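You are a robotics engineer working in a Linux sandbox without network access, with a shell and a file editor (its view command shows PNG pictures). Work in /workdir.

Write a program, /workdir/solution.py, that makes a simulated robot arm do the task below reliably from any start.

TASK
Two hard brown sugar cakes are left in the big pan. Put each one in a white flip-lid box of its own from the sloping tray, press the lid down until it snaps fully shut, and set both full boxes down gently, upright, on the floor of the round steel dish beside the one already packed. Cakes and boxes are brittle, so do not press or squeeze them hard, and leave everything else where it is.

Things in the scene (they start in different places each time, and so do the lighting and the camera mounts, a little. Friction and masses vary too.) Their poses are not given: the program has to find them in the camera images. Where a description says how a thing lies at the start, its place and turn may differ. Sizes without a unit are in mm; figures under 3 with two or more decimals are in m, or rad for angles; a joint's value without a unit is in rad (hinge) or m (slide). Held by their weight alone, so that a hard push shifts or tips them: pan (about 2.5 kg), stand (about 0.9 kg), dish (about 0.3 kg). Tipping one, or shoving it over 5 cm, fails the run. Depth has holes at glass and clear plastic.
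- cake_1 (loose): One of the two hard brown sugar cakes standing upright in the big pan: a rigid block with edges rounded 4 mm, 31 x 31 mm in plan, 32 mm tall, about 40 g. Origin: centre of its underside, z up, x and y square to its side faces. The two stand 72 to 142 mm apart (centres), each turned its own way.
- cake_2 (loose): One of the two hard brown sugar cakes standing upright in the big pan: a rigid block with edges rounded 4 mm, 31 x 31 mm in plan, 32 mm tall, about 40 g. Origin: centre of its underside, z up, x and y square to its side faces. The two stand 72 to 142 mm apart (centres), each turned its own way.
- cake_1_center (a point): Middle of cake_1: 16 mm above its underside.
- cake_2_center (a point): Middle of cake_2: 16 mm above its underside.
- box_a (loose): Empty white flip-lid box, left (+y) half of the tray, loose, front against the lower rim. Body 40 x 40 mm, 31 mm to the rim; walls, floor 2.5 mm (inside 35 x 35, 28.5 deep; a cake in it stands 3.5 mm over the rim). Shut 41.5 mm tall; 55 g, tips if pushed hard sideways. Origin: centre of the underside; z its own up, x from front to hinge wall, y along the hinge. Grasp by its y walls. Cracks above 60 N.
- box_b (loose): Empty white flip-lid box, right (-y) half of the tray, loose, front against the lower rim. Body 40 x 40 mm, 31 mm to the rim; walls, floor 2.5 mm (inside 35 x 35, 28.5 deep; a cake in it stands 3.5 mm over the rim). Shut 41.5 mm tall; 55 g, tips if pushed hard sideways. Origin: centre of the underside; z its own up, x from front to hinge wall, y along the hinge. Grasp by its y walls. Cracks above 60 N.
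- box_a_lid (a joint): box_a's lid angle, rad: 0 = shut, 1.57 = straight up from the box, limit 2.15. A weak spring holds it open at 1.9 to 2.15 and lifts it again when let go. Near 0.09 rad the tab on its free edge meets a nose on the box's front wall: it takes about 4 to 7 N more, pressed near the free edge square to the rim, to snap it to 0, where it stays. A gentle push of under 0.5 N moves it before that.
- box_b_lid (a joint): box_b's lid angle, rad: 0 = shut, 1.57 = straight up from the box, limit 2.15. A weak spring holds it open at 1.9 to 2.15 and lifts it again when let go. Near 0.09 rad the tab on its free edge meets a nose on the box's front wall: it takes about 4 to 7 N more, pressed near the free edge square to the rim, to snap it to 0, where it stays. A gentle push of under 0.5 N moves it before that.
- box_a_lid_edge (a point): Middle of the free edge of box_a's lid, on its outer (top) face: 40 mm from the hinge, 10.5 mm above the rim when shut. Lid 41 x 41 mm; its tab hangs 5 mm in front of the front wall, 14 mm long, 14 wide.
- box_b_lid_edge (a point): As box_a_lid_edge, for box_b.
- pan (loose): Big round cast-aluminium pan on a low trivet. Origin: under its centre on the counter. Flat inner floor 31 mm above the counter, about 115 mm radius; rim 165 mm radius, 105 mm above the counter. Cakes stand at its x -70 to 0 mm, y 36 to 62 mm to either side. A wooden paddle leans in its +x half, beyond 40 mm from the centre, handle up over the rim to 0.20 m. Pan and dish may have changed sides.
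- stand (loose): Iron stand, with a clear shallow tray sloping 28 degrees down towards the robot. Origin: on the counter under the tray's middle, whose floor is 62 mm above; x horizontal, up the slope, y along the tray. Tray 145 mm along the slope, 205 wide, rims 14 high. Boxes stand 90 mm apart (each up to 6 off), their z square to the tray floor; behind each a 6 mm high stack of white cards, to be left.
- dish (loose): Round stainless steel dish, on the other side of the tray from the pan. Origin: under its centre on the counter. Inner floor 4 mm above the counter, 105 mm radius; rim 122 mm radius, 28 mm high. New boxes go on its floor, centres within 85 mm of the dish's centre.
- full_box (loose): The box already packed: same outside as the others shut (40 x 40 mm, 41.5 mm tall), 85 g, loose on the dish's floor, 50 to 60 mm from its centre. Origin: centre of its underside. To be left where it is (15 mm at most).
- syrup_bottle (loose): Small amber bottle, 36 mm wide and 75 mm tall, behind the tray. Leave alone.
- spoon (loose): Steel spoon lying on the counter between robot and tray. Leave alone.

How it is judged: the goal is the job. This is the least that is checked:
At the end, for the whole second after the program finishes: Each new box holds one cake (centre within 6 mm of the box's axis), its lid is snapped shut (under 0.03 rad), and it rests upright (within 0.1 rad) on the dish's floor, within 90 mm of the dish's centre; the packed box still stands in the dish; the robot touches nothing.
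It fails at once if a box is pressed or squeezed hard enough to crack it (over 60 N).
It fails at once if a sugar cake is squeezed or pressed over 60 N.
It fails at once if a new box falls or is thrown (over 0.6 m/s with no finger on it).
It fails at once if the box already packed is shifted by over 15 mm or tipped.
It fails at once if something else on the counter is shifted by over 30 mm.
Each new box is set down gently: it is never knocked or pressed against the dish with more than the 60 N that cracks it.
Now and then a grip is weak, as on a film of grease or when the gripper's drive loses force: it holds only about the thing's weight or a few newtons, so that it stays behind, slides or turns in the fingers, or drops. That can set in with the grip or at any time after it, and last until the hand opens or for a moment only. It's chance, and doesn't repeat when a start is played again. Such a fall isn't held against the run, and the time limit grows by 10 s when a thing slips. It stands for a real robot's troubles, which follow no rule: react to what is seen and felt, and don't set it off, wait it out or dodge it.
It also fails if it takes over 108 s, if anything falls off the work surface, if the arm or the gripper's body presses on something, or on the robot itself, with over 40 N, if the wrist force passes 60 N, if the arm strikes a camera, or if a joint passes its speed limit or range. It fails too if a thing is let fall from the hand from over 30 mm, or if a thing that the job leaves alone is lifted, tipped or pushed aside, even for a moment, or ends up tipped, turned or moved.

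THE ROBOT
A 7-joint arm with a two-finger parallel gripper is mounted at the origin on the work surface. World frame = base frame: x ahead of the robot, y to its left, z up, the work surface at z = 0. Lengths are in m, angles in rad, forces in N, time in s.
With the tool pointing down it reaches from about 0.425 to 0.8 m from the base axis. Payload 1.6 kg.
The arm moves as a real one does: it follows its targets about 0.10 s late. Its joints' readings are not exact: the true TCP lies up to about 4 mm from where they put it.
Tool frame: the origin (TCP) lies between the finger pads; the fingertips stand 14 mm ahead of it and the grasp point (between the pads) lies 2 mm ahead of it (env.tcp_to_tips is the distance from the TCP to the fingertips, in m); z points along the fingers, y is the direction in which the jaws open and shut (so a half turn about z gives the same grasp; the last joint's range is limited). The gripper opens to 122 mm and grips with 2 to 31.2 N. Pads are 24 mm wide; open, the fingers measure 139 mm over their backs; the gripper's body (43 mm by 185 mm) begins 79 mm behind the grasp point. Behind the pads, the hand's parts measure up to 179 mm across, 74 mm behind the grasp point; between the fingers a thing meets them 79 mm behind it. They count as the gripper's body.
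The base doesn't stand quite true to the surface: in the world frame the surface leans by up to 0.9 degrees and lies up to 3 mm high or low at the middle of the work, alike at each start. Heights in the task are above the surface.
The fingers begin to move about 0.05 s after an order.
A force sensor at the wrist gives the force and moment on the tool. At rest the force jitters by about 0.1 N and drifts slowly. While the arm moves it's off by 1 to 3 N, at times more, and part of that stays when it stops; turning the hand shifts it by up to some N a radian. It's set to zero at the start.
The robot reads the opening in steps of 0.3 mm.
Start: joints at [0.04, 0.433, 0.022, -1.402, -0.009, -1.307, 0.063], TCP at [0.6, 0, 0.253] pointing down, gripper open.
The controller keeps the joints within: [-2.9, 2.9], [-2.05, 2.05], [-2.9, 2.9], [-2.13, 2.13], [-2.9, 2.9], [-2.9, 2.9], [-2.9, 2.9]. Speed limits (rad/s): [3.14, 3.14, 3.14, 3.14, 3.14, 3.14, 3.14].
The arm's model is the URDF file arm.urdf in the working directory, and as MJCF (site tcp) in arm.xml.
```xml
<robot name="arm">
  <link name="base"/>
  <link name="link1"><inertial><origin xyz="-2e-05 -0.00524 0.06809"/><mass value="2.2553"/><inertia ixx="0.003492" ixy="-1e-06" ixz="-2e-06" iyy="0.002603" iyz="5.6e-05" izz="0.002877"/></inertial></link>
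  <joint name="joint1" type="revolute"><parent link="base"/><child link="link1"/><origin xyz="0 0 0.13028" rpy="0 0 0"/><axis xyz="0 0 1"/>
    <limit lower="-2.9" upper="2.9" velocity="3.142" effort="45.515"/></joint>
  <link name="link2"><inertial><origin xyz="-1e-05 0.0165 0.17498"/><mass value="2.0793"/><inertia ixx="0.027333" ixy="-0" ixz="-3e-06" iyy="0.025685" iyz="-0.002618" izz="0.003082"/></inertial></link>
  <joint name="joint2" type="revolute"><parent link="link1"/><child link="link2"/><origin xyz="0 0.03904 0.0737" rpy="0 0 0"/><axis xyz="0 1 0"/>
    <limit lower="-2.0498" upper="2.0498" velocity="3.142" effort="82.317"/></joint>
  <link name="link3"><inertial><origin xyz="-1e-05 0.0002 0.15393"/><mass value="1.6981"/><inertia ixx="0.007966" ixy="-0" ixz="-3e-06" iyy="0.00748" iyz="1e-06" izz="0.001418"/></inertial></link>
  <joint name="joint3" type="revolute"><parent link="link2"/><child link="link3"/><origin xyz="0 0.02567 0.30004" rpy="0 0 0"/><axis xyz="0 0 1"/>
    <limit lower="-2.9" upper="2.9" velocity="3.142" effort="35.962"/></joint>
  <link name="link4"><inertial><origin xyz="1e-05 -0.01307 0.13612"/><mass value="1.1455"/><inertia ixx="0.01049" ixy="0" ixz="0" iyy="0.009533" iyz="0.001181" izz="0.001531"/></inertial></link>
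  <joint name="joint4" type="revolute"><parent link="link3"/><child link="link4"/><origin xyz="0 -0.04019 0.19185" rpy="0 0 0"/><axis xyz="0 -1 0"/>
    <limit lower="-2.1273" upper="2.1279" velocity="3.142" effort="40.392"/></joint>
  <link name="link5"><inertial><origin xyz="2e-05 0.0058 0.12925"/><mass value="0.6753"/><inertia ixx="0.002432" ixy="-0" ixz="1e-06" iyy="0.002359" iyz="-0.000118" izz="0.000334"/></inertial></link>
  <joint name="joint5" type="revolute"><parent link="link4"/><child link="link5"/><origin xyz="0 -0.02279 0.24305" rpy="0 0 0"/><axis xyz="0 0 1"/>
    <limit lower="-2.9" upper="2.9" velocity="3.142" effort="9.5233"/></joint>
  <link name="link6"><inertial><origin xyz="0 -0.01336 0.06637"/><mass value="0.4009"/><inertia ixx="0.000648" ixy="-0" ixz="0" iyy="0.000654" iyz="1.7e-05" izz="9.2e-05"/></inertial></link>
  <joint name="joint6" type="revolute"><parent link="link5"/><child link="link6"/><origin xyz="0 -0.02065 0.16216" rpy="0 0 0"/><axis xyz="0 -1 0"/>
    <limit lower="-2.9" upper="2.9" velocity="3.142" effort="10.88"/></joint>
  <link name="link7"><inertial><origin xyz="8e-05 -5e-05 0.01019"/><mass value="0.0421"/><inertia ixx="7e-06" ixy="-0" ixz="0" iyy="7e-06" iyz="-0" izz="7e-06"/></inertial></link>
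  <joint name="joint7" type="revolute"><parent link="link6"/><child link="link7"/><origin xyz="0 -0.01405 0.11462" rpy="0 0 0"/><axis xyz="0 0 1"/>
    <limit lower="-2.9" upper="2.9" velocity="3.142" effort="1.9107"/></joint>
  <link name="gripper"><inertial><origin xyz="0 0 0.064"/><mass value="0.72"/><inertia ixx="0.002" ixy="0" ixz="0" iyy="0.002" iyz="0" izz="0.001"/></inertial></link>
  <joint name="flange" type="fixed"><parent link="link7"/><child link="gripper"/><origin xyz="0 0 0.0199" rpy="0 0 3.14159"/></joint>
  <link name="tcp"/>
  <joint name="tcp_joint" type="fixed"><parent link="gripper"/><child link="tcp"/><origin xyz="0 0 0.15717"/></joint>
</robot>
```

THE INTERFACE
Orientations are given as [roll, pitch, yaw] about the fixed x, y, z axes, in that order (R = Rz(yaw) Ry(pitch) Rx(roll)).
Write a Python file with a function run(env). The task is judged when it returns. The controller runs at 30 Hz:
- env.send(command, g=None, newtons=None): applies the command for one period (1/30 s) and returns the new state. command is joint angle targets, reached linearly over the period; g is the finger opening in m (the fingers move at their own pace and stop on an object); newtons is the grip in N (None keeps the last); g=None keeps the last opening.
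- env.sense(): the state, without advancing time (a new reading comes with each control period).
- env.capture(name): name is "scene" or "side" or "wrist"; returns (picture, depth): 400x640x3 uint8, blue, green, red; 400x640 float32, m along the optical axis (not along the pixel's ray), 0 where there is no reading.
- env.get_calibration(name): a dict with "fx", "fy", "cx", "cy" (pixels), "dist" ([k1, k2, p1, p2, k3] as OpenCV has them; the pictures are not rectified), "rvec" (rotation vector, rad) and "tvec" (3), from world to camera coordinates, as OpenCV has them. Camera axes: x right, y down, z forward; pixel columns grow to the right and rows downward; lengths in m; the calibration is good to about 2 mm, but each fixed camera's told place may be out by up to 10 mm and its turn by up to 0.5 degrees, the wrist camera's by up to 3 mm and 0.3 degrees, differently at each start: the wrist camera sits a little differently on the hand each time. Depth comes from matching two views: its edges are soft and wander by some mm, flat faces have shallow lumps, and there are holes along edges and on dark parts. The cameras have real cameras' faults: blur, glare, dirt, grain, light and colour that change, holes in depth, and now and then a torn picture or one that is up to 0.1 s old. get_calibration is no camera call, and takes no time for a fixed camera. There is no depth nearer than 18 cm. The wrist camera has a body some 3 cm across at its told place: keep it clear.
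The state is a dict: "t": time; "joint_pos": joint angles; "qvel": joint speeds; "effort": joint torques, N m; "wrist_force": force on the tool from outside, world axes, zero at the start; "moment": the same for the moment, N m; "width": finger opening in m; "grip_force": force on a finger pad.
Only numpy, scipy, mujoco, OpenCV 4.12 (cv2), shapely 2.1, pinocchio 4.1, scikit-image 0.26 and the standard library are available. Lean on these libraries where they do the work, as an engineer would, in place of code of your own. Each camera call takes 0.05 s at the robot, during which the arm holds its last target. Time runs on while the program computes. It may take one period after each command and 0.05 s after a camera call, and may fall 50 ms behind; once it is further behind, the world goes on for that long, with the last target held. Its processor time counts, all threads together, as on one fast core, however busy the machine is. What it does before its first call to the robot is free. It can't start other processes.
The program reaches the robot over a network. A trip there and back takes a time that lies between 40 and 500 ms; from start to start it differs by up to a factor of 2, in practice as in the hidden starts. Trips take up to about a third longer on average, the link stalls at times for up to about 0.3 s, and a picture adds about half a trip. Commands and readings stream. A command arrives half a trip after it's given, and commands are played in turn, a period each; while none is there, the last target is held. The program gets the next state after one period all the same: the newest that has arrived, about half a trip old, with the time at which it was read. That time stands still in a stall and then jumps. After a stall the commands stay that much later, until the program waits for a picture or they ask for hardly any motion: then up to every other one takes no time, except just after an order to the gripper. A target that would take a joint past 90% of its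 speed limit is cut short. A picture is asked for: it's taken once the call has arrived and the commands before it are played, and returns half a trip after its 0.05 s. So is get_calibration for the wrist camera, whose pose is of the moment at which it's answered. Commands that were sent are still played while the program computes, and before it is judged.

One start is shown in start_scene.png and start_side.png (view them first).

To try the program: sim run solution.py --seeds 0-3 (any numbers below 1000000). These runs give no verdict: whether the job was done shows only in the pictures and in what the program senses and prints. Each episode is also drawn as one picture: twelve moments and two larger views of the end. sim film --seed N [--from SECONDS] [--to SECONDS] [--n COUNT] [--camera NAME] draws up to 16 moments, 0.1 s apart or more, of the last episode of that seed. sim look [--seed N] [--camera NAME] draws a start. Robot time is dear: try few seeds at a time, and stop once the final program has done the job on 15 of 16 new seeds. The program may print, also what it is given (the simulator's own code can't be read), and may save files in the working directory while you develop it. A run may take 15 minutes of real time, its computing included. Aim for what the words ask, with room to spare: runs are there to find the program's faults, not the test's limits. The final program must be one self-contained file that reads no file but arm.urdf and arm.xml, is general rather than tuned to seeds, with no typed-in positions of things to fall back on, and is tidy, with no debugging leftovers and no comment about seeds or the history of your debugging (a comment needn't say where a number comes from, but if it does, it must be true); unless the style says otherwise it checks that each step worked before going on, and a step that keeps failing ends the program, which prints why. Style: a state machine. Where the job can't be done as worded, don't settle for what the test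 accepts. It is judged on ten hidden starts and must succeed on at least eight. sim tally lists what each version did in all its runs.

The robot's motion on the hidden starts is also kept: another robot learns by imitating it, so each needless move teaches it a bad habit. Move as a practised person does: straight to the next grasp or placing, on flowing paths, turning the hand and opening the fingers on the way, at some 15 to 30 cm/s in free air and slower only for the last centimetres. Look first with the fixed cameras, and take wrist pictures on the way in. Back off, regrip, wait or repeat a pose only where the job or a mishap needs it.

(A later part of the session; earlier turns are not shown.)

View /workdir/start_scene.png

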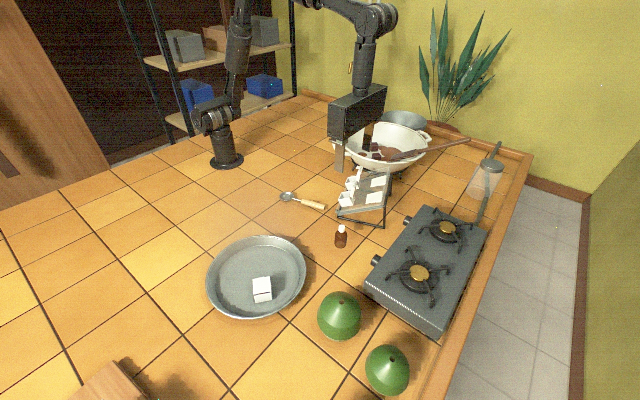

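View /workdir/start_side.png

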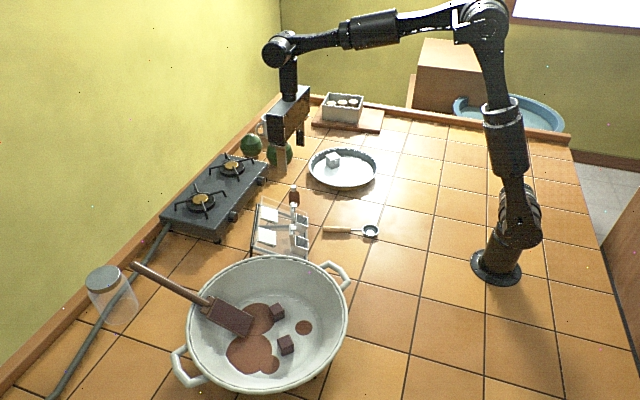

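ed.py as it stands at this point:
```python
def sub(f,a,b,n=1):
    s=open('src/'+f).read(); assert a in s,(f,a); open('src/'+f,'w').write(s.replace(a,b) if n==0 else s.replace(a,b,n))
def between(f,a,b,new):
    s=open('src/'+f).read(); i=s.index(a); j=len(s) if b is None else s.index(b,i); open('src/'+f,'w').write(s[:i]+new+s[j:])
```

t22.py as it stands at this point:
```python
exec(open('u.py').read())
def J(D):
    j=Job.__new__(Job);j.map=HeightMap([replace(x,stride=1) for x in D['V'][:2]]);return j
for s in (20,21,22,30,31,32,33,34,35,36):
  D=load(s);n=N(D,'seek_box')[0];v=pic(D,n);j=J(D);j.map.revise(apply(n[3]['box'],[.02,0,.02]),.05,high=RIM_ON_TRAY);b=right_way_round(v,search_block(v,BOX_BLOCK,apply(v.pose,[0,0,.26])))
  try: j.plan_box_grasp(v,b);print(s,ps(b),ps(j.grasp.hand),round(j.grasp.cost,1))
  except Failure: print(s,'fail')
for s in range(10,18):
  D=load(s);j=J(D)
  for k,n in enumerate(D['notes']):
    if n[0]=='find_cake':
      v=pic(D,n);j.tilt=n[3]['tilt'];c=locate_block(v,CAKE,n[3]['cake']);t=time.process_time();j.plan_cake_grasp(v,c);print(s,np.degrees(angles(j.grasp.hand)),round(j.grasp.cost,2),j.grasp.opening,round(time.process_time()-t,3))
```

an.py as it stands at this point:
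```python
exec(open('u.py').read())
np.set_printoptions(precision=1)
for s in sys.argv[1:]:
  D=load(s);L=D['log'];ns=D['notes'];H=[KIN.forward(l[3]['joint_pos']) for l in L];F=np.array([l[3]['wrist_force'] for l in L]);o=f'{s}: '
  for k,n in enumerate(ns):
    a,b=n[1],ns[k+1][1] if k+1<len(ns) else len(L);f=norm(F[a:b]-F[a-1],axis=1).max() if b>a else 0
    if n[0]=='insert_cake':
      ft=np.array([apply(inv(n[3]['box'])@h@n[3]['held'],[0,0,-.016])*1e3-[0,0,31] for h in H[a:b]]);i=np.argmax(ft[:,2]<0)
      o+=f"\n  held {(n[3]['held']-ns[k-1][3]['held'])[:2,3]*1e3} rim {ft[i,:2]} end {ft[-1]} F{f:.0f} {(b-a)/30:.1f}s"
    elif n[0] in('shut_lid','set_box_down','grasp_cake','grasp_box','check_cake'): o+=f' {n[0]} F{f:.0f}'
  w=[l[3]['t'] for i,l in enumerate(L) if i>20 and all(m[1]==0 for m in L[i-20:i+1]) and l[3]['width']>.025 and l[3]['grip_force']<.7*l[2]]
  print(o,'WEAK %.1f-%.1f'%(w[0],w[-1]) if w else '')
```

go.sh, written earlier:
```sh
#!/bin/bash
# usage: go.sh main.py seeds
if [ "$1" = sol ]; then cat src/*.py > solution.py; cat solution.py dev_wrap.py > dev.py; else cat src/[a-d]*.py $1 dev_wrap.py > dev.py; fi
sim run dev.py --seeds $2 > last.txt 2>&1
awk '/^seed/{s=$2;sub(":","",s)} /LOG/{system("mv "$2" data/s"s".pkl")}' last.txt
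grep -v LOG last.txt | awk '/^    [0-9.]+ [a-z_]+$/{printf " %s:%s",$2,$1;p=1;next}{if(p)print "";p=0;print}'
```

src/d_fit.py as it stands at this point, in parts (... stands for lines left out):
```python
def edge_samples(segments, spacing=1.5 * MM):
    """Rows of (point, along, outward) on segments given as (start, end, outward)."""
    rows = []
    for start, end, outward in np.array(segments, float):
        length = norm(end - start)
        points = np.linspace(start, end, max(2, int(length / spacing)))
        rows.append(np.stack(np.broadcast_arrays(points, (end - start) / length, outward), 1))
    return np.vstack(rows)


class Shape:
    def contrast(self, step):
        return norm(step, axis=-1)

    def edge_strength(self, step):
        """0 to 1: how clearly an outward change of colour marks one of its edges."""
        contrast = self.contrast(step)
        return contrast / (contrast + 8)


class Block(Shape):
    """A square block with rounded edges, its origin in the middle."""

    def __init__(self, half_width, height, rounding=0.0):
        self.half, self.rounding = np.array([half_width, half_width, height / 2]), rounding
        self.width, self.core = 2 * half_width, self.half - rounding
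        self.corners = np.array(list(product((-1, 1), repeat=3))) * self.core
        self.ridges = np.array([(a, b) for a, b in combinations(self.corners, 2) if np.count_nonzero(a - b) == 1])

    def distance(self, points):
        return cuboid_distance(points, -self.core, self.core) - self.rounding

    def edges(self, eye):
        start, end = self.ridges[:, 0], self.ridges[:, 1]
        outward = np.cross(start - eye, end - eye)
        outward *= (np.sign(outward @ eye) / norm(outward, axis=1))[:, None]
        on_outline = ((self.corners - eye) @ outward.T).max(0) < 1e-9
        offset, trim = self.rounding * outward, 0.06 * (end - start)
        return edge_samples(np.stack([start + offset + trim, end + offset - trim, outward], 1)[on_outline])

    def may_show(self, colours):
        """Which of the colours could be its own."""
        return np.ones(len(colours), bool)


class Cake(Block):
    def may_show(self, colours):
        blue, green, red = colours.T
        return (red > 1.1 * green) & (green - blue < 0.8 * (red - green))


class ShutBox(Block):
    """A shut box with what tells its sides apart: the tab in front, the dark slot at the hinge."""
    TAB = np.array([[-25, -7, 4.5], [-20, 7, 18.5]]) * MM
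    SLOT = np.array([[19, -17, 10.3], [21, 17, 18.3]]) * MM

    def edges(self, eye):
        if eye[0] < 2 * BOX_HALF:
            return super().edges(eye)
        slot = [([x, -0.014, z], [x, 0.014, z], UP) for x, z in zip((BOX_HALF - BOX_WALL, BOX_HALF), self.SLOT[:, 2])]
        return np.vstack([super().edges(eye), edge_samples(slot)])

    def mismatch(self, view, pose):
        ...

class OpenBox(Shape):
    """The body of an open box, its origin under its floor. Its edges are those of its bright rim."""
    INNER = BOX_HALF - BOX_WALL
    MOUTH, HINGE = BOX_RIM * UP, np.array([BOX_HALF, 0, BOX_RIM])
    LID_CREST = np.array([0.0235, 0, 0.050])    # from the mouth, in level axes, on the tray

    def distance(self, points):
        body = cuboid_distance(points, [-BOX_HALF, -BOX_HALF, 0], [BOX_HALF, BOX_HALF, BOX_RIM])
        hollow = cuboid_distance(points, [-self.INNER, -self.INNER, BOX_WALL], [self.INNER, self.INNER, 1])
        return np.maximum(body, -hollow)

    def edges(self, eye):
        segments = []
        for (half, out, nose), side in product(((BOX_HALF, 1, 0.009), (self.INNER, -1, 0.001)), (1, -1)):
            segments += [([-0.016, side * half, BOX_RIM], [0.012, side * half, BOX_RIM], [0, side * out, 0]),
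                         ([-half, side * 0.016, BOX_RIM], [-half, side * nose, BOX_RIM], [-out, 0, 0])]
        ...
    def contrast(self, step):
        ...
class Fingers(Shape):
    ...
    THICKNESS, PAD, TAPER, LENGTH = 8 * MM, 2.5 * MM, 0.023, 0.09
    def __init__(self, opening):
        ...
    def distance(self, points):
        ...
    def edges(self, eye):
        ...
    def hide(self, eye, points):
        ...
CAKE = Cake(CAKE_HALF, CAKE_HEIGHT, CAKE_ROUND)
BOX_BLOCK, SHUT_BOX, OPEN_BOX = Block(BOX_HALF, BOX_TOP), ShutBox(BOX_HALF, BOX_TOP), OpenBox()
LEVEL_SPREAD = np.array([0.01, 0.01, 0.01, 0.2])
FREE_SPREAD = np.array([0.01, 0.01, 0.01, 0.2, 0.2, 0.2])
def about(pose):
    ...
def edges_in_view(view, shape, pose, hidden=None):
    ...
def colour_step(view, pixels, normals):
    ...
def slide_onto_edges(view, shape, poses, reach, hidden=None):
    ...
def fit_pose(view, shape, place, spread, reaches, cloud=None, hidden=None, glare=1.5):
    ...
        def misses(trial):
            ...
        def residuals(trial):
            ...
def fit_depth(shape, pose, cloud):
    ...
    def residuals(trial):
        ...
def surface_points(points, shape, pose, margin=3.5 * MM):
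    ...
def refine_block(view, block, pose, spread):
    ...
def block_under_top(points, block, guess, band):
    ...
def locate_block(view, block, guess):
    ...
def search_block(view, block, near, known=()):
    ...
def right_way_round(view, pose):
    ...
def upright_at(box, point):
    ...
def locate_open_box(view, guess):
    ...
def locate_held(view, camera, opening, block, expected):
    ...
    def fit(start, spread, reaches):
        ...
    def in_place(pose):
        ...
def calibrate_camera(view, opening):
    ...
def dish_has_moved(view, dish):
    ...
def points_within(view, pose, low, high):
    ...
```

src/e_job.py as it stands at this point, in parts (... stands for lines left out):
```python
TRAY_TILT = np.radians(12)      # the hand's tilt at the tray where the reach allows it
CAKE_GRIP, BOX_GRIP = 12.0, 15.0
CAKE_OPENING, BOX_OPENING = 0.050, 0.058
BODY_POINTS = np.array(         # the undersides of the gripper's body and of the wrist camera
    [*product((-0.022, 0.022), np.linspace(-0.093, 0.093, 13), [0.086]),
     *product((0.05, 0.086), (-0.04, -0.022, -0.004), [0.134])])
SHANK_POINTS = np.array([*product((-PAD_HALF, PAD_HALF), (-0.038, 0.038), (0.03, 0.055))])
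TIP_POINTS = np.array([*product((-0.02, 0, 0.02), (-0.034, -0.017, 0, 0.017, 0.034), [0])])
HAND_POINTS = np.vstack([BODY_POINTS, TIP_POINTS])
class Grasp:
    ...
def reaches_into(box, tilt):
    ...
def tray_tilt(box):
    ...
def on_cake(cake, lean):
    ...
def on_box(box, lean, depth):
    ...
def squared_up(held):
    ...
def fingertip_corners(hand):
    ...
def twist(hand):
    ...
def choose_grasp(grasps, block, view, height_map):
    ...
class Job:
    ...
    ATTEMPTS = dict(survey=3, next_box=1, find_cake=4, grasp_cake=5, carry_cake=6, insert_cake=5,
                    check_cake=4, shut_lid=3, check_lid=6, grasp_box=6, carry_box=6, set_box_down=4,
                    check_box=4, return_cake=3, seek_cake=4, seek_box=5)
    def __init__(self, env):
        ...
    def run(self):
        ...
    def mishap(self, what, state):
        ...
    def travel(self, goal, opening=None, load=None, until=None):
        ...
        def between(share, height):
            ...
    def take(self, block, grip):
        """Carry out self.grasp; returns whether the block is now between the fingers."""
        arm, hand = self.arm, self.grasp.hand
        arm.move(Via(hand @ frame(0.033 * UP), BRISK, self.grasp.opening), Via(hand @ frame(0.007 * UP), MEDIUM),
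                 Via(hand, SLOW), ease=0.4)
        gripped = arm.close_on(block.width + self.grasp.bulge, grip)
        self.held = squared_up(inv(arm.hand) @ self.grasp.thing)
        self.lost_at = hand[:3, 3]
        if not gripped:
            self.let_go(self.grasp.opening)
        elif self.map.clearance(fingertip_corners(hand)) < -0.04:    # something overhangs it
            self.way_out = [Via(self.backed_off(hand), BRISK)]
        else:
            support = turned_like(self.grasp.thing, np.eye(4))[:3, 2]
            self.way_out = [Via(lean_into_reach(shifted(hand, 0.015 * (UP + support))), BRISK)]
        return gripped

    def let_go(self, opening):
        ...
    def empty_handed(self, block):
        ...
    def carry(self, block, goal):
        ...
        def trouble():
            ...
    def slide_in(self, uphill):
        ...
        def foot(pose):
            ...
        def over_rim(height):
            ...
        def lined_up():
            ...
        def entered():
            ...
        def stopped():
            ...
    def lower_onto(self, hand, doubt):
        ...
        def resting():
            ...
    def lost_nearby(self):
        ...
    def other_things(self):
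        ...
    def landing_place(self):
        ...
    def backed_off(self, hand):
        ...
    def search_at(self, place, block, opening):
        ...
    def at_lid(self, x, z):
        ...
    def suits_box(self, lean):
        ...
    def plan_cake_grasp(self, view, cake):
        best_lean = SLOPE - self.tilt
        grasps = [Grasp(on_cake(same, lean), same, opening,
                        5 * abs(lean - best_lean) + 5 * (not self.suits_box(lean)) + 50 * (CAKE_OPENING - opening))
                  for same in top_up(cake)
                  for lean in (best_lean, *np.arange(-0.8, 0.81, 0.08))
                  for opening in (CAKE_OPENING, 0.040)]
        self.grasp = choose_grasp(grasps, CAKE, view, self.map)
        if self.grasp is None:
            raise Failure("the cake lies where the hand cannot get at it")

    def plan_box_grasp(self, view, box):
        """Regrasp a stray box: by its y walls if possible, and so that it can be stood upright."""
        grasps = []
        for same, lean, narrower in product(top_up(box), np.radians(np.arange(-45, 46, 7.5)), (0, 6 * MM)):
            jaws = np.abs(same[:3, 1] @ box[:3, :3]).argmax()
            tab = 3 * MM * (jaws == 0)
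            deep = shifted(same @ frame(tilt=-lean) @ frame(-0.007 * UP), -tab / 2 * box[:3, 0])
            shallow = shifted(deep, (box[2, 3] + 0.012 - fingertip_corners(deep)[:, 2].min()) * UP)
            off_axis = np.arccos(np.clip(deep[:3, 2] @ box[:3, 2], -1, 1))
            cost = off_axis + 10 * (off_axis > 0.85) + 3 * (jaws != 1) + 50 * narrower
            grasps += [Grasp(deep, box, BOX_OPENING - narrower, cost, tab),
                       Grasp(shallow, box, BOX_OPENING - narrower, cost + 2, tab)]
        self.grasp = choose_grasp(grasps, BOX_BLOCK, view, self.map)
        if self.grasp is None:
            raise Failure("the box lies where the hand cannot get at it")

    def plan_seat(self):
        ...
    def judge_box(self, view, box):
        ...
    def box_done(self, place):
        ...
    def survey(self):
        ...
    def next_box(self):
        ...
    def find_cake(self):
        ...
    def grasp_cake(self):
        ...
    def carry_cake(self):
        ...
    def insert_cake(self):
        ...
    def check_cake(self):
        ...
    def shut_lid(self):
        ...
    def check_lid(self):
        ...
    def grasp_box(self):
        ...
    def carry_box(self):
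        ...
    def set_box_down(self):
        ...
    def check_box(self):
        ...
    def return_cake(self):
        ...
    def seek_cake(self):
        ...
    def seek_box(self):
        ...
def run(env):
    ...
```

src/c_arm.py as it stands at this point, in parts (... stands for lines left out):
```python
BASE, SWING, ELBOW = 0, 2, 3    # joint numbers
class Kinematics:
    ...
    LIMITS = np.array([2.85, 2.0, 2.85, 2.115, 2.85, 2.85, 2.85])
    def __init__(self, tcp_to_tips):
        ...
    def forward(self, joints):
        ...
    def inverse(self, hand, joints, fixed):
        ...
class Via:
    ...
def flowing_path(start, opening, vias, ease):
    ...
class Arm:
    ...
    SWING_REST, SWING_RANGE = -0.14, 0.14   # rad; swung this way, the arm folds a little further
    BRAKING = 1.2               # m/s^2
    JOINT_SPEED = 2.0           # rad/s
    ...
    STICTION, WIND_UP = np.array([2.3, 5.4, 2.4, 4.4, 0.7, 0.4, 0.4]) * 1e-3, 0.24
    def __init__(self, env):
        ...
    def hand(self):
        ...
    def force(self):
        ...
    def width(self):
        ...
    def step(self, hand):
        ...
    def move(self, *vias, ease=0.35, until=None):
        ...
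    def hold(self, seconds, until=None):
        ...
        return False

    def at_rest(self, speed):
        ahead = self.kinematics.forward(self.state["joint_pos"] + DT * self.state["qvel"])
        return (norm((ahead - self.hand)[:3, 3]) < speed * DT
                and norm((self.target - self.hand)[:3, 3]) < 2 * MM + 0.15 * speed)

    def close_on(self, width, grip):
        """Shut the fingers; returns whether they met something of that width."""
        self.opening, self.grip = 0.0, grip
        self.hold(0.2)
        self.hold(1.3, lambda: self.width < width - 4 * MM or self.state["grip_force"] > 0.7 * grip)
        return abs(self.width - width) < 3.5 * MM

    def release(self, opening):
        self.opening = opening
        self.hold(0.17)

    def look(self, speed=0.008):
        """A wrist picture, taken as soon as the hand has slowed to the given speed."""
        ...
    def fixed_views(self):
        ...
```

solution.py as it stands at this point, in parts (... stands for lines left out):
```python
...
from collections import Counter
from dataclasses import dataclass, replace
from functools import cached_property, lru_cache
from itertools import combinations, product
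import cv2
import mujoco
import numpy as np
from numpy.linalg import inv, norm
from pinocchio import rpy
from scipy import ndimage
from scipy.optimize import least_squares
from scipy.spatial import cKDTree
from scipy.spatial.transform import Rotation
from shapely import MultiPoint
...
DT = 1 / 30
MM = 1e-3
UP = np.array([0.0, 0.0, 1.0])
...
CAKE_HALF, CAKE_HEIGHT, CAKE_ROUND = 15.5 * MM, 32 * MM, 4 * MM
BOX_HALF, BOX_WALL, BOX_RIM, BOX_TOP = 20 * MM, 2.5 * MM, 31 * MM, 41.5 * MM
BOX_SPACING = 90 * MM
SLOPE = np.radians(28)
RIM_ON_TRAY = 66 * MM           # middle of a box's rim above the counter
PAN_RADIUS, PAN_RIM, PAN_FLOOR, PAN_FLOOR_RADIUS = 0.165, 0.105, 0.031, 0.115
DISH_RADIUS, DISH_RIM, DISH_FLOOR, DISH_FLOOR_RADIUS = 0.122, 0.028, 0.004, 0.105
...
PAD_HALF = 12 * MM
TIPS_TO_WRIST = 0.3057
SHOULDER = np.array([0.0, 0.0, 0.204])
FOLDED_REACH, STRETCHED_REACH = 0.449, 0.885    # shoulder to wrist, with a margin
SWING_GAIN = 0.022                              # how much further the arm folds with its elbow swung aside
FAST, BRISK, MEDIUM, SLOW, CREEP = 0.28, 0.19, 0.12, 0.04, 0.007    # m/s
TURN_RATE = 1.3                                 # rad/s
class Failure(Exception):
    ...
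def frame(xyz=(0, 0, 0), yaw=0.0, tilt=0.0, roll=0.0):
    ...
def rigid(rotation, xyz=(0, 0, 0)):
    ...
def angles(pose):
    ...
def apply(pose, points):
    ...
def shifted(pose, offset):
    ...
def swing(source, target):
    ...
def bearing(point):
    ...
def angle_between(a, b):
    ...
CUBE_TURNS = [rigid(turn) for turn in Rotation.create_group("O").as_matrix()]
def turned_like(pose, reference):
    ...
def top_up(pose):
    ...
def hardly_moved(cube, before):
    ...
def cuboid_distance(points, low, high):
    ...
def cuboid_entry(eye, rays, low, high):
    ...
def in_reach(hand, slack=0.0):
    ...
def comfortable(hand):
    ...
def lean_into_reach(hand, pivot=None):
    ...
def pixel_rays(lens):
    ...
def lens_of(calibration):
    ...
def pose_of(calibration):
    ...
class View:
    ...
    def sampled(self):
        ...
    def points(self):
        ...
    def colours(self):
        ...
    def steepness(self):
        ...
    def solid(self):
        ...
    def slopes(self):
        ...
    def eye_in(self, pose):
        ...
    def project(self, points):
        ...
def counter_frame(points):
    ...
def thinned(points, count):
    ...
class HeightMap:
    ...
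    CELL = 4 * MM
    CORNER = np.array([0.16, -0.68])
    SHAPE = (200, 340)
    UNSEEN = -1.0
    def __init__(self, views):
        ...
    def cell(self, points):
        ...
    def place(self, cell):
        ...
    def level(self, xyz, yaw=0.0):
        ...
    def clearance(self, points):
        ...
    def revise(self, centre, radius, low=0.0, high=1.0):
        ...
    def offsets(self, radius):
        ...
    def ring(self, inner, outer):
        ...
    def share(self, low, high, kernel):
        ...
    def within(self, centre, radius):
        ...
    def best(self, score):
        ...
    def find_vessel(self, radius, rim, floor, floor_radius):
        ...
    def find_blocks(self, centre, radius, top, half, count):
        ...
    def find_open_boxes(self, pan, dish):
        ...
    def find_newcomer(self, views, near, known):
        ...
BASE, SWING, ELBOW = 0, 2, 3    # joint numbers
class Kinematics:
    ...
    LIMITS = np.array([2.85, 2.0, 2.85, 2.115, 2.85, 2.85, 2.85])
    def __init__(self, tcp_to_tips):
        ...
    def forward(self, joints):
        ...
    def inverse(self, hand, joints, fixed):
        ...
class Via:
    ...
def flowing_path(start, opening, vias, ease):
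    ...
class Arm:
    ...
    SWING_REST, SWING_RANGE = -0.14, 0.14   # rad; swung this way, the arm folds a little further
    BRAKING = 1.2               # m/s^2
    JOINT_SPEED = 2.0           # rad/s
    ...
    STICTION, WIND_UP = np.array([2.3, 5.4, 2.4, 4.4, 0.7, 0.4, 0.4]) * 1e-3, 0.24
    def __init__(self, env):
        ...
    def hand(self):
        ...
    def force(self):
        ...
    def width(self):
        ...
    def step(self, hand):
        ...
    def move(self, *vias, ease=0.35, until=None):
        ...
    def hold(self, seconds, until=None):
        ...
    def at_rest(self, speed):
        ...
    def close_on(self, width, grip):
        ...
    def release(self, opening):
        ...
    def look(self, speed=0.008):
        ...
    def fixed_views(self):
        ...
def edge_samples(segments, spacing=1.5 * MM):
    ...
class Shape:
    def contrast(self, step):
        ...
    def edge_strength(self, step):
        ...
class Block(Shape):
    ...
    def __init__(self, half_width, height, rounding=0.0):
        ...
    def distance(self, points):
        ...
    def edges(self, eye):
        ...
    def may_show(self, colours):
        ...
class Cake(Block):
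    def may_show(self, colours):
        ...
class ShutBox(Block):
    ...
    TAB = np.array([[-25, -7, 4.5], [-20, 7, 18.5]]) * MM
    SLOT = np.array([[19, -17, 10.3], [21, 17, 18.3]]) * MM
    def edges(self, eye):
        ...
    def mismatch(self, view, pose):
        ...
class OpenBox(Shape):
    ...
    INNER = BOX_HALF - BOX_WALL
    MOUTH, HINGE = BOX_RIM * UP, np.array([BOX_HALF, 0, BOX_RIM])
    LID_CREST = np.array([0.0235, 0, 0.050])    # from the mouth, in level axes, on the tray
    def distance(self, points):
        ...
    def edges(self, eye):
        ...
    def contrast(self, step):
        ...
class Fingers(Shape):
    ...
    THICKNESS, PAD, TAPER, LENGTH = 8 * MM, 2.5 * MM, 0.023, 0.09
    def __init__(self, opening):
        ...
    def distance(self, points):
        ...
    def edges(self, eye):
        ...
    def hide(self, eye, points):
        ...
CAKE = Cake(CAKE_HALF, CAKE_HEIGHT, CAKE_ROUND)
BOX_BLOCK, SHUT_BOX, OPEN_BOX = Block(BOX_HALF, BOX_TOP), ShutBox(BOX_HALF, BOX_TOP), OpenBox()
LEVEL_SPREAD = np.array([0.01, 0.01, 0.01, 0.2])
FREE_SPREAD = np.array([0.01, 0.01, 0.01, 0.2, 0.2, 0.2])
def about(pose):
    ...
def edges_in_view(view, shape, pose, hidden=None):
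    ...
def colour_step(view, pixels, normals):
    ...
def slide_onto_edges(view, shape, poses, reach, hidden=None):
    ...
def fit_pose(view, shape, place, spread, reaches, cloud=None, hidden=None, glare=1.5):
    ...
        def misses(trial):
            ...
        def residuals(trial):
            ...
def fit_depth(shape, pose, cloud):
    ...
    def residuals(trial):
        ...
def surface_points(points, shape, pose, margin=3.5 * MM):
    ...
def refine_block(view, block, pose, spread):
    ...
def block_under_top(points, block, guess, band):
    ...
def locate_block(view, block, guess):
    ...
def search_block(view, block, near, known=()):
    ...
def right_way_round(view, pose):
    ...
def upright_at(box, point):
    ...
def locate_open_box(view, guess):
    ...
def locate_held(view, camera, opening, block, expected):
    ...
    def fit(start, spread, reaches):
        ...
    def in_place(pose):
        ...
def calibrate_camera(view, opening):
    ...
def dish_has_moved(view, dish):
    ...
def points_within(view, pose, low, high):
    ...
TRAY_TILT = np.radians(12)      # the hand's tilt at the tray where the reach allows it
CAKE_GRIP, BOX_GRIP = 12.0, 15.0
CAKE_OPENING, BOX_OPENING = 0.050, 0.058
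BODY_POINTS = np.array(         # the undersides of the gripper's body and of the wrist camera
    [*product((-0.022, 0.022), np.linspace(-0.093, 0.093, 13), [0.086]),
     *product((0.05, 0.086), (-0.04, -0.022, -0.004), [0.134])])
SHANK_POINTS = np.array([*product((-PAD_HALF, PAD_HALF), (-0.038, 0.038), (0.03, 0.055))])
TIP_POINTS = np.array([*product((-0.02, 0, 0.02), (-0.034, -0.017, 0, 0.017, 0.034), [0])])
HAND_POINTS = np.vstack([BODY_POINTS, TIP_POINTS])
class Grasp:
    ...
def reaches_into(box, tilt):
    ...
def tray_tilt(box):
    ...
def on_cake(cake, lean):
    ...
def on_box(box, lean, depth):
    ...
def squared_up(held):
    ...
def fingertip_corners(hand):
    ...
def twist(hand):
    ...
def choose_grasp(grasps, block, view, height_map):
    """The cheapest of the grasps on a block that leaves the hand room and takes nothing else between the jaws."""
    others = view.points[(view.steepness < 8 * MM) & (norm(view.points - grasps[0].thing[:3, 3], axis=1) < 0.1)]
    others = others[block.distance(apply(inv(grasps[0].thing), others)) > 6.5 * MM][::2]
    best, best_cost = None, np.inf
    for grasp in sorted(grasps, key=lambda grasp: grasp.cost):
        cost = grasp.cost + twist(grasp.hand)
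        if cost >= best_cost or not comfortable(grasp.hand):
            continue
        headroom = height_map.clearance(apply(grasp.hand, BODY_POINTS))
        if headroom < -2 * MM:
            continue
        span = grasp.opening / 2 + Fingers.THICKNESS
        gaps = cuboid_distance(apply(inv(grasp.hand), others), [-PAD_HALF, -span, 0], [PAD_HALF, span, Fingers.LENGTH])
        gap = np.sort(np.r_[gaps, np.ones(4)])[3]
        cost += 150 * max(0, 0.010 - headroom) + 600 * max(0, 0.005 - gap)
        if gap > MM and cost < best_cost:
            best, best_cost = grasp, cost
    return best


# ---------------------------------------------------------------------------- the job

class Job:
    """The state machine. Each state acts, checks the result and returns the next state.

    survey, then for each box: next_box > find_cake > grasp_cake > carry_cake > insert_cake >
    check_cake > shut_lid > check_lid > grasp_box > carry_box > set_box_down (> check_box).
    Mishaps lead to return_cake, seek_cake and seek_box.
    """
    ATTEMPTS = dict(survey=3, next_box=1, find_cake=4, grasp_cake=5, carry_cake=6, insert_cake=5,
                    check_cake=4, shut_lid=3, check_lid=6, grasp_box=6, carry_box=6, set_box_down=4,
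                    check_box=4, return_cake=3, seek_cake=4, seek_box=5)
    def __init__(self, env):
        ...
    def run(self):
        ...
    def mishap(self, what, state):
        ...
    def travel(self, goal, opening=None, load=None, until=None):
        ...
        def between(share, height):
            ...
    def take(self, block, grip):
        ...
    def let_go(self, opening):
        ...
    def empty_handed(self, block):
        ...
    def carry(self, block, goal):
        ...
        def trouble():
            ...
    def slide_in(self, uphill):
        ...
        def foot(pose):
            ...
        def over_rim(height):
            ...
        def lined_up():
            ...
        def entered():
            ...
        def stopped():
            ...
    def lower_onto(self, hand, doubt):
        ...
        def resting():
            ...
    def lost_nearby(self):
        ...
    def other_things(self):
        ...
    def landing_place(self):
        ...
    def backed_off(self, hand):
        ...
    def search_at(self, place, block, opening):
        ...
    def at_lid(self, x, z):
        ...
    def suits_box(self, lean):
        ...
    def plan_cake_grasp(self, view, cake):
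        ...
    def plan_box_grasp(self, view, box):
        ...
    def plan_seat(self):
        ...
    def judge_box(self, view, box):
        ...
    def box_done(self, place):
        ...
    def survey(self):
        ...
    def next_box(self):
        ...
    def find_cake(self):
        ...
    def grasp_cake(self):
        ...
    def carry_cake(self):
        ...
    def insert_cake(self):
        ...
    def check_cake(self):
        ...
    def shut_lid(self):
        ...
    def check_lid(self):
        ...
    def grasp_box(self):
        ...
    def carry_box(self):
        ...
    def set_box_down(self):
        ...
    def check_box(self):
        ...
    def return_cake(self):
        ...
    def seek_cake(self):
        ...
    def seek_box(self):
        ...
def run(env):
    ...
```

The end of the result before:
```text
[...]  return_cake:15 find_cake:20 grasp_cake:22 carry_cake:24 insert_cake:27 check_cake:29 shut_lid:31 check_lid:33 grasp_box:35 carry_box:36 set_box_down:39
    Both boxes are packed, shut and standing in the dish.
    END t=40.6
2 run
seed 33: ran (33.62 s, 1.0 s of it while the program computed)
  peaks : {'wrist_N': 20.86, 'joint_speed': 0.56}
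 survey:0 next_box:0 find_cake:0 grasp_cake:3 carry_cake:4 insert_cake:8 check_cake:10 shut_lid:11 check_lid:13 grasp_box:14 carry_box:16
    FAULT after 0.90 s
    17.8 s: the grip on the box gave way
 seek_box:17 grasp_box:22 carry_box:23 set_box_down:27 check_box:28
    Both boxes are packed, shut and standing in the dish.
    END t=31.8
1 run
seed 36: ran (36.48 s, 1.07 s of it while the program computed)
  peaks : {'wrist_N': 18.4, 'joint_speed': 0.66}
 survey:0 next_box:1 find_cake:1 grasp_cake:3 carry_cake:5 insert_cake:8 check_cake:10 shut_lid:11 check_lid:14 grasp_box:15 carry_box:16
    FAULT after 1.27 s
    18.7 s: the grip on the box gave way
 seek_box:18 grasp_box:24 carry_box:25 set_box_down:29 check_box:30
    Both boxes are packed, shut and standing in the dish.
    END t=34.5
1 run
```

```bash
cd /workdir; cat > t23.py <<'E'
exec(open('u.py').read())
for s in (20,22,32,33):
  D=load(s);n=N(D,'seek_box')[0];v=pic(D,n);m=HeightMap([replace(x,stride=1) for x in D['V'][:2]]);m.revise(apply(n[3]['box'],[.02,0,.02]),.05,high=RIM_ON_TRAY);b=right_way_round(v,search_block(v,BOX_BLOCK,apply(v.pose,[0,0,.26])))
  o=v.points[(v.steepness<.008)&(norm(v.points-b[:3,3],axis=1)<.1)];o=o[BOX_BLOCK.distance(apply(inv(b),o))>.0065][::2]
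  for a in (45,60,90):
    h=b@frame(tilt=np.radians(a))@frame(-.007*UP);l=apply(inv(h),o);g=cuboid_distance(l,[-.012,-.037,0],[.012,.037,.09]);i=np.argsort(g)[3]
    print(s,a,comfortable(h),round(m.clearance(apply(h,BODY_POINTS)),3),round(g[i]*1e3,1),apply(inv(b),o[i])*1e3)
E
python t23.py
```

```text
20 45 True 0.034 0.5 [-26.58  -4.39   8.96]
20 60 True 0.05 -6.5 [-26.58  -4.39   8.96]
20 90 True 0.069 -7.4 [-26.68  -0.84   4.65]
22 45 True 0.046 -2.0 [-26.89   2.87  12.71]
22 60 True 0.07 -9.6 [-26.89   2.87  12.71]
22 90 True 0.068 -6.5 [-26.63  -4.47   5.54]
32 45 True 0.05 -1.3 [-26.72   3.38  11.53]
32 60 True 0.072 -8.6 [-26.72   3.38  11.53]
32 90 True 0.035 -6.6 [-26.88  -3.07   5.41]
33 45 True 0.051 1.5 [-26.97  -4.81   7.88]
33 60 True 0.022 -5.3 [-26.97  -4.81   7.88]
33 90 True 0.024 -3.2 [-26.79   4.85   8.84]
```

```bash
cd /workdir; python - <<'E'
from ed import *
sub('d_fit.py','[[-25, -7, 4.5]','[[-27, -7, 4.5]')
sub('d_fit.py','''    def edges(self, eye):
        if eye[0]''','''    def distance(self, points):
        return np.minimum(super().distance(points), cuboid_distance(points, *self.TAB))

    def edges(self, eye):
        if eye[0]''')
sub('e_job.py','choose_grasp(grasps, BOX_BLOCK','choose_grasp(grasps, SHUT_BOX')
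between('e_job.py','            tab = 3 * MM','        self.grasp = choose_grasp(grasps, SHUT','''            tab = np.ptp(ShutBox.TAB[:, 0]) * (jaws == 0)
            hand = shifted(same @ frame(tilt=-lean) @ frame(-0.007 * UP), -tab / 2 * box[:3, 0])
            off_axis = np.arccos(np.clip(hand[:3, 2] @ box[:3, 2], -1, 1))
            cost = off_axis if off_axis < 0.85 else 10 + abs(lean) * (box[2, 2] > -0.5) + off_axis * (box[2, 2] <= -0.5)
            cost += 3 * (jaws != 1) + 50 * narrower
            grasps.append(Grasp(hand, box, BOX_OPENING + tab - narrower, cost, tab))
            if abs(lean) < 0.3:     # a shallow grasp can stay above the dish's rim
                rise = box[2, 3] + 0.012 - fingertip_corners(hand)[:, 2].min()
                grasps.append(replace(grasps[-1], hand=shifted(hand, rise * UP), cost=cost + 4))
''')
sub('e_job.py','''            cost = off_axis if off_axis < 0.85 else 10 + abs(lean) * (box[2, 2] > -0.5) + off_axis * (box[2, 2] <= -0.5)
            cost += 3 * (jaws != 1) + 50 * narrower
''','''            regrasps = np.count_nonzero(off_axis > np.radians([48, 138]))
            cost = 10 * regrasps + abs(lean) + 3 * (jaws != 1) + 50 * narrower
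''')
sub('e_job.py','arm.close_on(block.width + self.grasp.bulge, grip)','arm.close_on(block.width - 3 * MM, block.width + self.grasp.bulge + 3 * MM, grip)')
between('c_arm.py','    def close_on','    def release','''    def close_on(self, least, most, grip):
        """Shut the fingers; returns whether they met something between those widths."""
        self.opening, self.grip = 0.0, grip
        self.hold(0.2)
        self.hold(1.3, lambda: self.width < least or (self.width < most and self.state["grip_force"] > 0.7 * grip))
        return least < self.width < most

''')
between('e_job.py','        best_lean = SLOPE','        self.grasp = choose_grasp(grasps, CAKE','''        """Prefer the lean that suits the box. A little askew will do, as the pads turn the cake square."""
        best_lean, grasps = SLOPE - self.tilt, []
        ways = ((0, 0), (0, 0.01), (0.35, 0), (-0.35, 0))
        for same, lean, (askew, narrower) in product(top_up(cake), (best_lean, *np.arange(-0.8, 0.81, 0.08)), ways):
            cost = 5 * abs(lean - best_lean) + 5 * (not self.suits_box(lean)) + 30 * abs(askew) + 50 * narrower
            grasps.append(Grasp(on_cake(same @ frame(yaw=askew), lean), same, CAKE_OPENING - narrower, cost))
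''')
E
python t22.py | head -10; sed -i 's/printf " %s:%d",$2,$1;p=1;next/if(ENVIRON["V"]){printf " %s:%d",$2,$1;p=1};next/' go.sh;  ./go.sh sol 40-47; python an.py 40 41 42 43 44 45 46 47
```

```text
20 [472.   155.34  18.06] [ 18.07 -87.59 -11.22] [467.89 152.98  12.91] [ 28.85 -42.63  -0.64] 0.8
21 [523.33 -69.41  60.79] [ 18.76 -33.24  -0.28] [519.71 -70.68  54.93] [ 18.76 -33.24  -0.28] 0.0
22 [528.87 173.44  17.89] [-18.82 -87.46 -12.65] [524.16 173.9   12.73] [ -6.69 -42.52  -0.76] 0.8
30 [ 531.8  -222.21   19.88] [95.27  0.1  89.06] [ 531.92 -222.19   12.88] [-84.73  -0.1    0.94] 13.0
31 [445.25 132.65  20.15] [105.64  -0.1   -0.94] [445.37 132.67  13.15] [-74.36   0.1    0.94] 0.0
32 [489.77 143.63  18.15] [ 52.14 -87.36   6.06] [486.48 140.25  12.97] [ 46.33 -42.38   0.38] 0.8
33 [568.51 144.07  17.94] [ 33.16 -86.67  14.67] [564.06 142.66  12.72] [ 19.27 -41.77   1.13] 0.8
34 [ 476.75 -176.1    17.77] [157.22  -1.13 -94.69] [ 477.1  -175.62   10.79] [-22.78   1.13   4.69] 13.0
35 [515.84 344.3   22.26] [ 95.45 -87.83  -6.8 ] [516.87 339.66  17.13] [102.01 -42.85  -0.35] 0.8
36 [ 505.9  -202.33   17.86] [  0.53 -87.1   11.09] [ 506.25 -202.33   10.87] [-100.55   -0.56    2.85] 13.0
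seed 40: ran (47.18 s, 0.58 s of it while the program computed)
  peaks : {'wrist_N': 22.75, 'joint_speed': 0.28}
    Both boxes are packed, shut and standing in the dish.
    END t=45.2
seed 41: ran (45.03 s, 0.56 s of it while the program computed)
  peaks : {'wrist_N': 15.01, 'joint_speed': 0.29}
    Both boxes are packed, shut and standing in the dish.
    END t=43.2
seed 42: ran (48.7 s, 0.56 s of it while the program computed)
  peaks : {'wrist_N': 17.37, 'joint_speed': 0.39}
    Both boxes are packed, shut and standing in the dish.
    END t=46.6
seed 43: ran (48.69 s, 0.59 s of it while the program computed)
  peaks : {'wrist_N': 19.17, 'joint_speed': 0.31}
    Both boxes are packed, shut and standing in the dish.
    END t=46.7
seed 44: ran (46.02 s, 0.72 s of it while the program computed)
  peaks : {'wrist_N': 18.01, 'joint_speed': 0.63}
    Both boxes are packed, shut and standing in the dish.
    END t=44.1
seed 45: ran (46.63 s, 0.58 s of it while the program computed)
  peaks : {'wrist_N': 18.04, 'joint_speed': 0.31}
    Both boxes are packed, shut and standing in the dish.
    END t=44.7
seed 46: ran (48.45 s, 0.59 s of it while the program computed)
  peaks : {'wrist_N': 17.15, 'joint_speed': 0.39}
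    Both boxes are packed, shut and standing in the dish.
    END t=46.4
seed 47: ran (46.58 s, 0.65 s of it while the program computed)
  peaks : {'wrist_N': 17.9, 'joint_speed': 0.39}
    Both boxes are packed, shut and standing in the dish.
    END t=44.6
8 run
40:  grasp_cake F2
  held [-0.8  0. ] rim [0.4 0.4] end [ -0.   -0.6 -15.1] F2 2.1s check_cake F2 shut_lid F9 grasp_box F3 set_box_down F6 grasp_cake F3
  held [-0.7  0. ] rim [0.4 0.2] end [ -0.9  -0.1 -13.9] F12 2.2s check_cake F2 shut_lid F11 grasp_box F3 set_box_down F5 
41:  grasp_cake F4
  held [-0.5  0. ] rim [ 0.5 -0.5] end [ -0.   -0.  -13.8] F3 1.9s check_cake F3 shut_lid F9 grasp_box F2 set_box_down F6 grasp_cake F3
  held [0.1 0. ] rim [ 0.5 -0. ] end [  0.1   0.  -15.4] F2 1.8s check_cake F2 shut_lid F10 grasp_box F2 set_box_down F7 
42:  grasp_cake F2
  held [-0.7  0. ] rim [0.4 1.3] end [  1.   -1.5 -12.7] F8 1.8s check_cake F3 shut_lid F9 grasp_box F2 set_box_down F5 grasp_cake F3
  held [-1.  0.] rim [ 0.5 -0.9] end [  0.    0.  -14.6] F3 1.9s check_cake F2 shut_lid F9 grasp_box F2 set_box_down F7 
43:  grasp_cake F2
  held [-1.1  0. ] rim [ 0.6 -0.7] end [ -0.2   0.2 -13.3] F2 1.8s check_cake F3 shut_lid F12 grasp_box F2 set_box_down F5 grasp_cake F2
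  held [-1.1  0. ] rim [0.4 0.1] end [ -0.2   0.1 -16.2] F2 1.9s check_cake F2 shut_lid F12 grasp_box F2 set_box_down F6 
44:  grasp_cake F2
  held [0.2 0. ] rim [ 0.2 -0. ] end [  0.3  -0.  -16.5] F3 1.9s check_cake F2 shut_lid F11 grasp_box F3 set_box_down F8 grasp_cake F2
  held [-0.2  0. ] rim [ 0.4 -0.1] end [  0.1   0.1 -17.6] F3 1.9s check_cake F2 shut_lid F10 grasp_box F3 set_box_down F6 WEAK 29.1-29.1
45:  grasp_cake F4
  held [-0.1  0. ] rim [-0.1 -0.7] end [  0.2   0.1 -14.7] F2 1.8s check_cake F2 shut_lid F11 grasp_box F3 set_box_down F6 grasp_cake F3
  held [-0.5  0. ] rim [-0.4  0.1] end [ -0.1   0.  -13.7] F2 2.1s check_cake F2 shut_lid F9 grasp_box F2 set_box_down F7 
46:  grasp_cake F3
  held [-0.5  0. ] rim [ 0.4 -0.8] end [ -0.1   0.1 -16.1] F2 1.8s check_cake F3 shut_lid F10 grasp_box F2 set_box_down F6 grasp_cake F4
  held [-2.1  0. ] rim [-0.4 -0.1] end [ -0.2   0.1 -12.9] F2 2.1s check_cake F2 shut_lid F11 grasp_box F2 set_box_down F6 
47:  grasp_cake F2
  held [-0.3  0. ] rim [-0.8  0.5] end [  0.4  -0.  -13.8] F2 2.2s check_cake F2 shut_lid F9 grasp_box F2 set_box_down F6 grasp_cake F3
  held [0. 0.] rim [0.3 0.1] end [  0.2   0.  -14.1] F2 1.8s check_cake F2 shut_lid F9 grasp_box F2 set_box_down F6
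```

```bash
cd /workdir; cat > t24.py <<'E'
exec(open('u.py').read())
np.set_printoptions(precision=1)
for s in range(40,48):
 D=load(s);ns=D['notes']
 for k,m in enumerate(ns):
  if m[0]!='insert_cake':continue
  v=pic(D,ns[k-1]);b=m[3]['box'];held=m[3]['held'];w=pic(D,ns[k+1]);b2=fit_pose(w,OPEN_BOX,about(slide_onto_edges(w,OPEN_BOX,[b],(9,9))),np.array([.01,.01,.0001,.2]),(3,3))[0];u=pic(D,ns[k+3]);b3=locate_block(u,BOX_BLOCK,b@frame(BOX_TOP/2*UP))
  print(s,'drift',(v.hand-KIN.forward(D['log'][v.i-1][3]['joint_pos']))[:3,3]@b[:3,:3]*1e3,'later',(inv(b)@b2)[:3,3]*1e3,(inv(b)@b3)[:3,3]*1e3,'yaw %.1f'%np.degrees(angles(inv(b)@b3)[0]))
  for q,g,_,st in D['log'][m[1]+30:ns[k+1][1]:2]:
    f=inv(b)[:3,:3]@(st['wrist_force']-v.st['wrist_force'])
    if norm(f)>3.5: print('   ',round(st['t'],2),apply(inv(b)@KIN.forward(st['joint_pos'])@held,[0,0,-.016])*1e3-[0,0,31],f)
L=[l for l in D['log'] if l[3]['t']<27];t=np.array([l[3]['t'] for l in L]);H=np.array([KIN.forward(l[3]['joint_pos'])[:3,3] for l in L]);V=[norm((KIN.forward(l[3]['joint_pos']+.01*l[3]['qvel'])[:3,3]-h))*100 for l,h in zip(L,H)]
plot([('speed',t,V),('xyz',t,H-[.4,0,0]),('z',t,H[:,2]),('ang',t,[angles(KIN.forward(l[3]['joint_pos'])) for l in L]),('F',t,[l[3]['wrist_force'] for l in L]),('w',t,[l[3]['width'] for l in L])],'b.png',1500,130)
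E
python t24.py
```

View /workdir/pics/b.png

```text
40 drift [-0.1  0.7 -0.4] later [-0.5 -0.9  0.4] [ 0.7 -1.2 21.8] yaw 0.0
40 drift [-0.   0.1 -0.4] later [-1.6 -0.6  1. ] [-2.1 -0.  20.9] yaw 0.3
    31.74 [ 0.1  0.1 -0.6] [1.  1.1 8.8]
    31.81 [ 0.1 -0.2 -1.5] [-0.3  1.6 12.4]
    31.88 [-0.3 -0.3 -4.6] [-0.4  0.3 10.7]
    31.91 [-0.1 -0.3 -5.6] [ 0.5  0.4 10.1]
41 drift [ 0.2 -0.2 -0.1] later [ 0.1  0.3 -0.1] [-0.5 -0.1 20.3] yaw -0.1
41 drift [-0.8  3.1 -0.2] later [-0.   1.8  0. ] [-0.7  1.1 20.4] yaw 0.3
42 drift [-0.  -0.6 -0.4] later [ 0.3 -1.7 -0.3] [-0.3 -1.2 20.4] yaw 0.7
    10.43 [ 0.4  1.3 -1.1] [0.4 0.1 5.2]
    10.5 [ 0.5  0.4 -2.7] [-0.   0.9  3.4]
42 drift [ 0.3 -0.1 -0.3] later [ 0.3  0.1 -0.2] [-0.6 -0.6 20.3] yaw 0.7
43 drift [-0.1  0.8 -0.2] later [-0.3 -0.4  0.2] [ 0.4  0.1 21.5] yaw -0.2
43 drift [-0.1 -0.2 -0.5] later [-0.3  0.5  0.2] [-0.6  2.5 21.9] yaw 0.4
44 drift [-0.6 -0.6 -0.6] later [ 0.2 -0.  -0.1] [-0.8 -0.  20. ] yaw 0.2
44 drift [-0.6 -1.1 -0.6] later [ 0.1  0.2 -0. ] [-0.5  0.2 20.5] yaw -0.6
45 drift [-0.6 -0.6 -0.6] later [-0.3  0.1  0.2] [ 0.  -0.  20.9] yaw -0.2
45 drift [-0.6 -1.4 -0.4] later [-0.6  0.   0.5] [-0.2 -0.1 20.9] yaw 0.0
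46 drift [ 0.4  0.2 -0.4] later [-0.1 -0.1  0. ] [ 0.1 -0.5 21.2] yaw 0.4
46 drift [-0.9  1.2 -1.3] later [-0.1 -0.2  0. ] [ 0.4 -1.  21.6] yaw -0.0
47 drift [-1.6 -1.2 -0.5] later [-0.2  0.1  0.2] [ 0.4  0.2 21.3] yaw 0.0
47 drift [-0.5  1.1 -0.5] later [-0.1  1.3  0.1] [ 0.2  2.2 21.1] yaw 0.3
```

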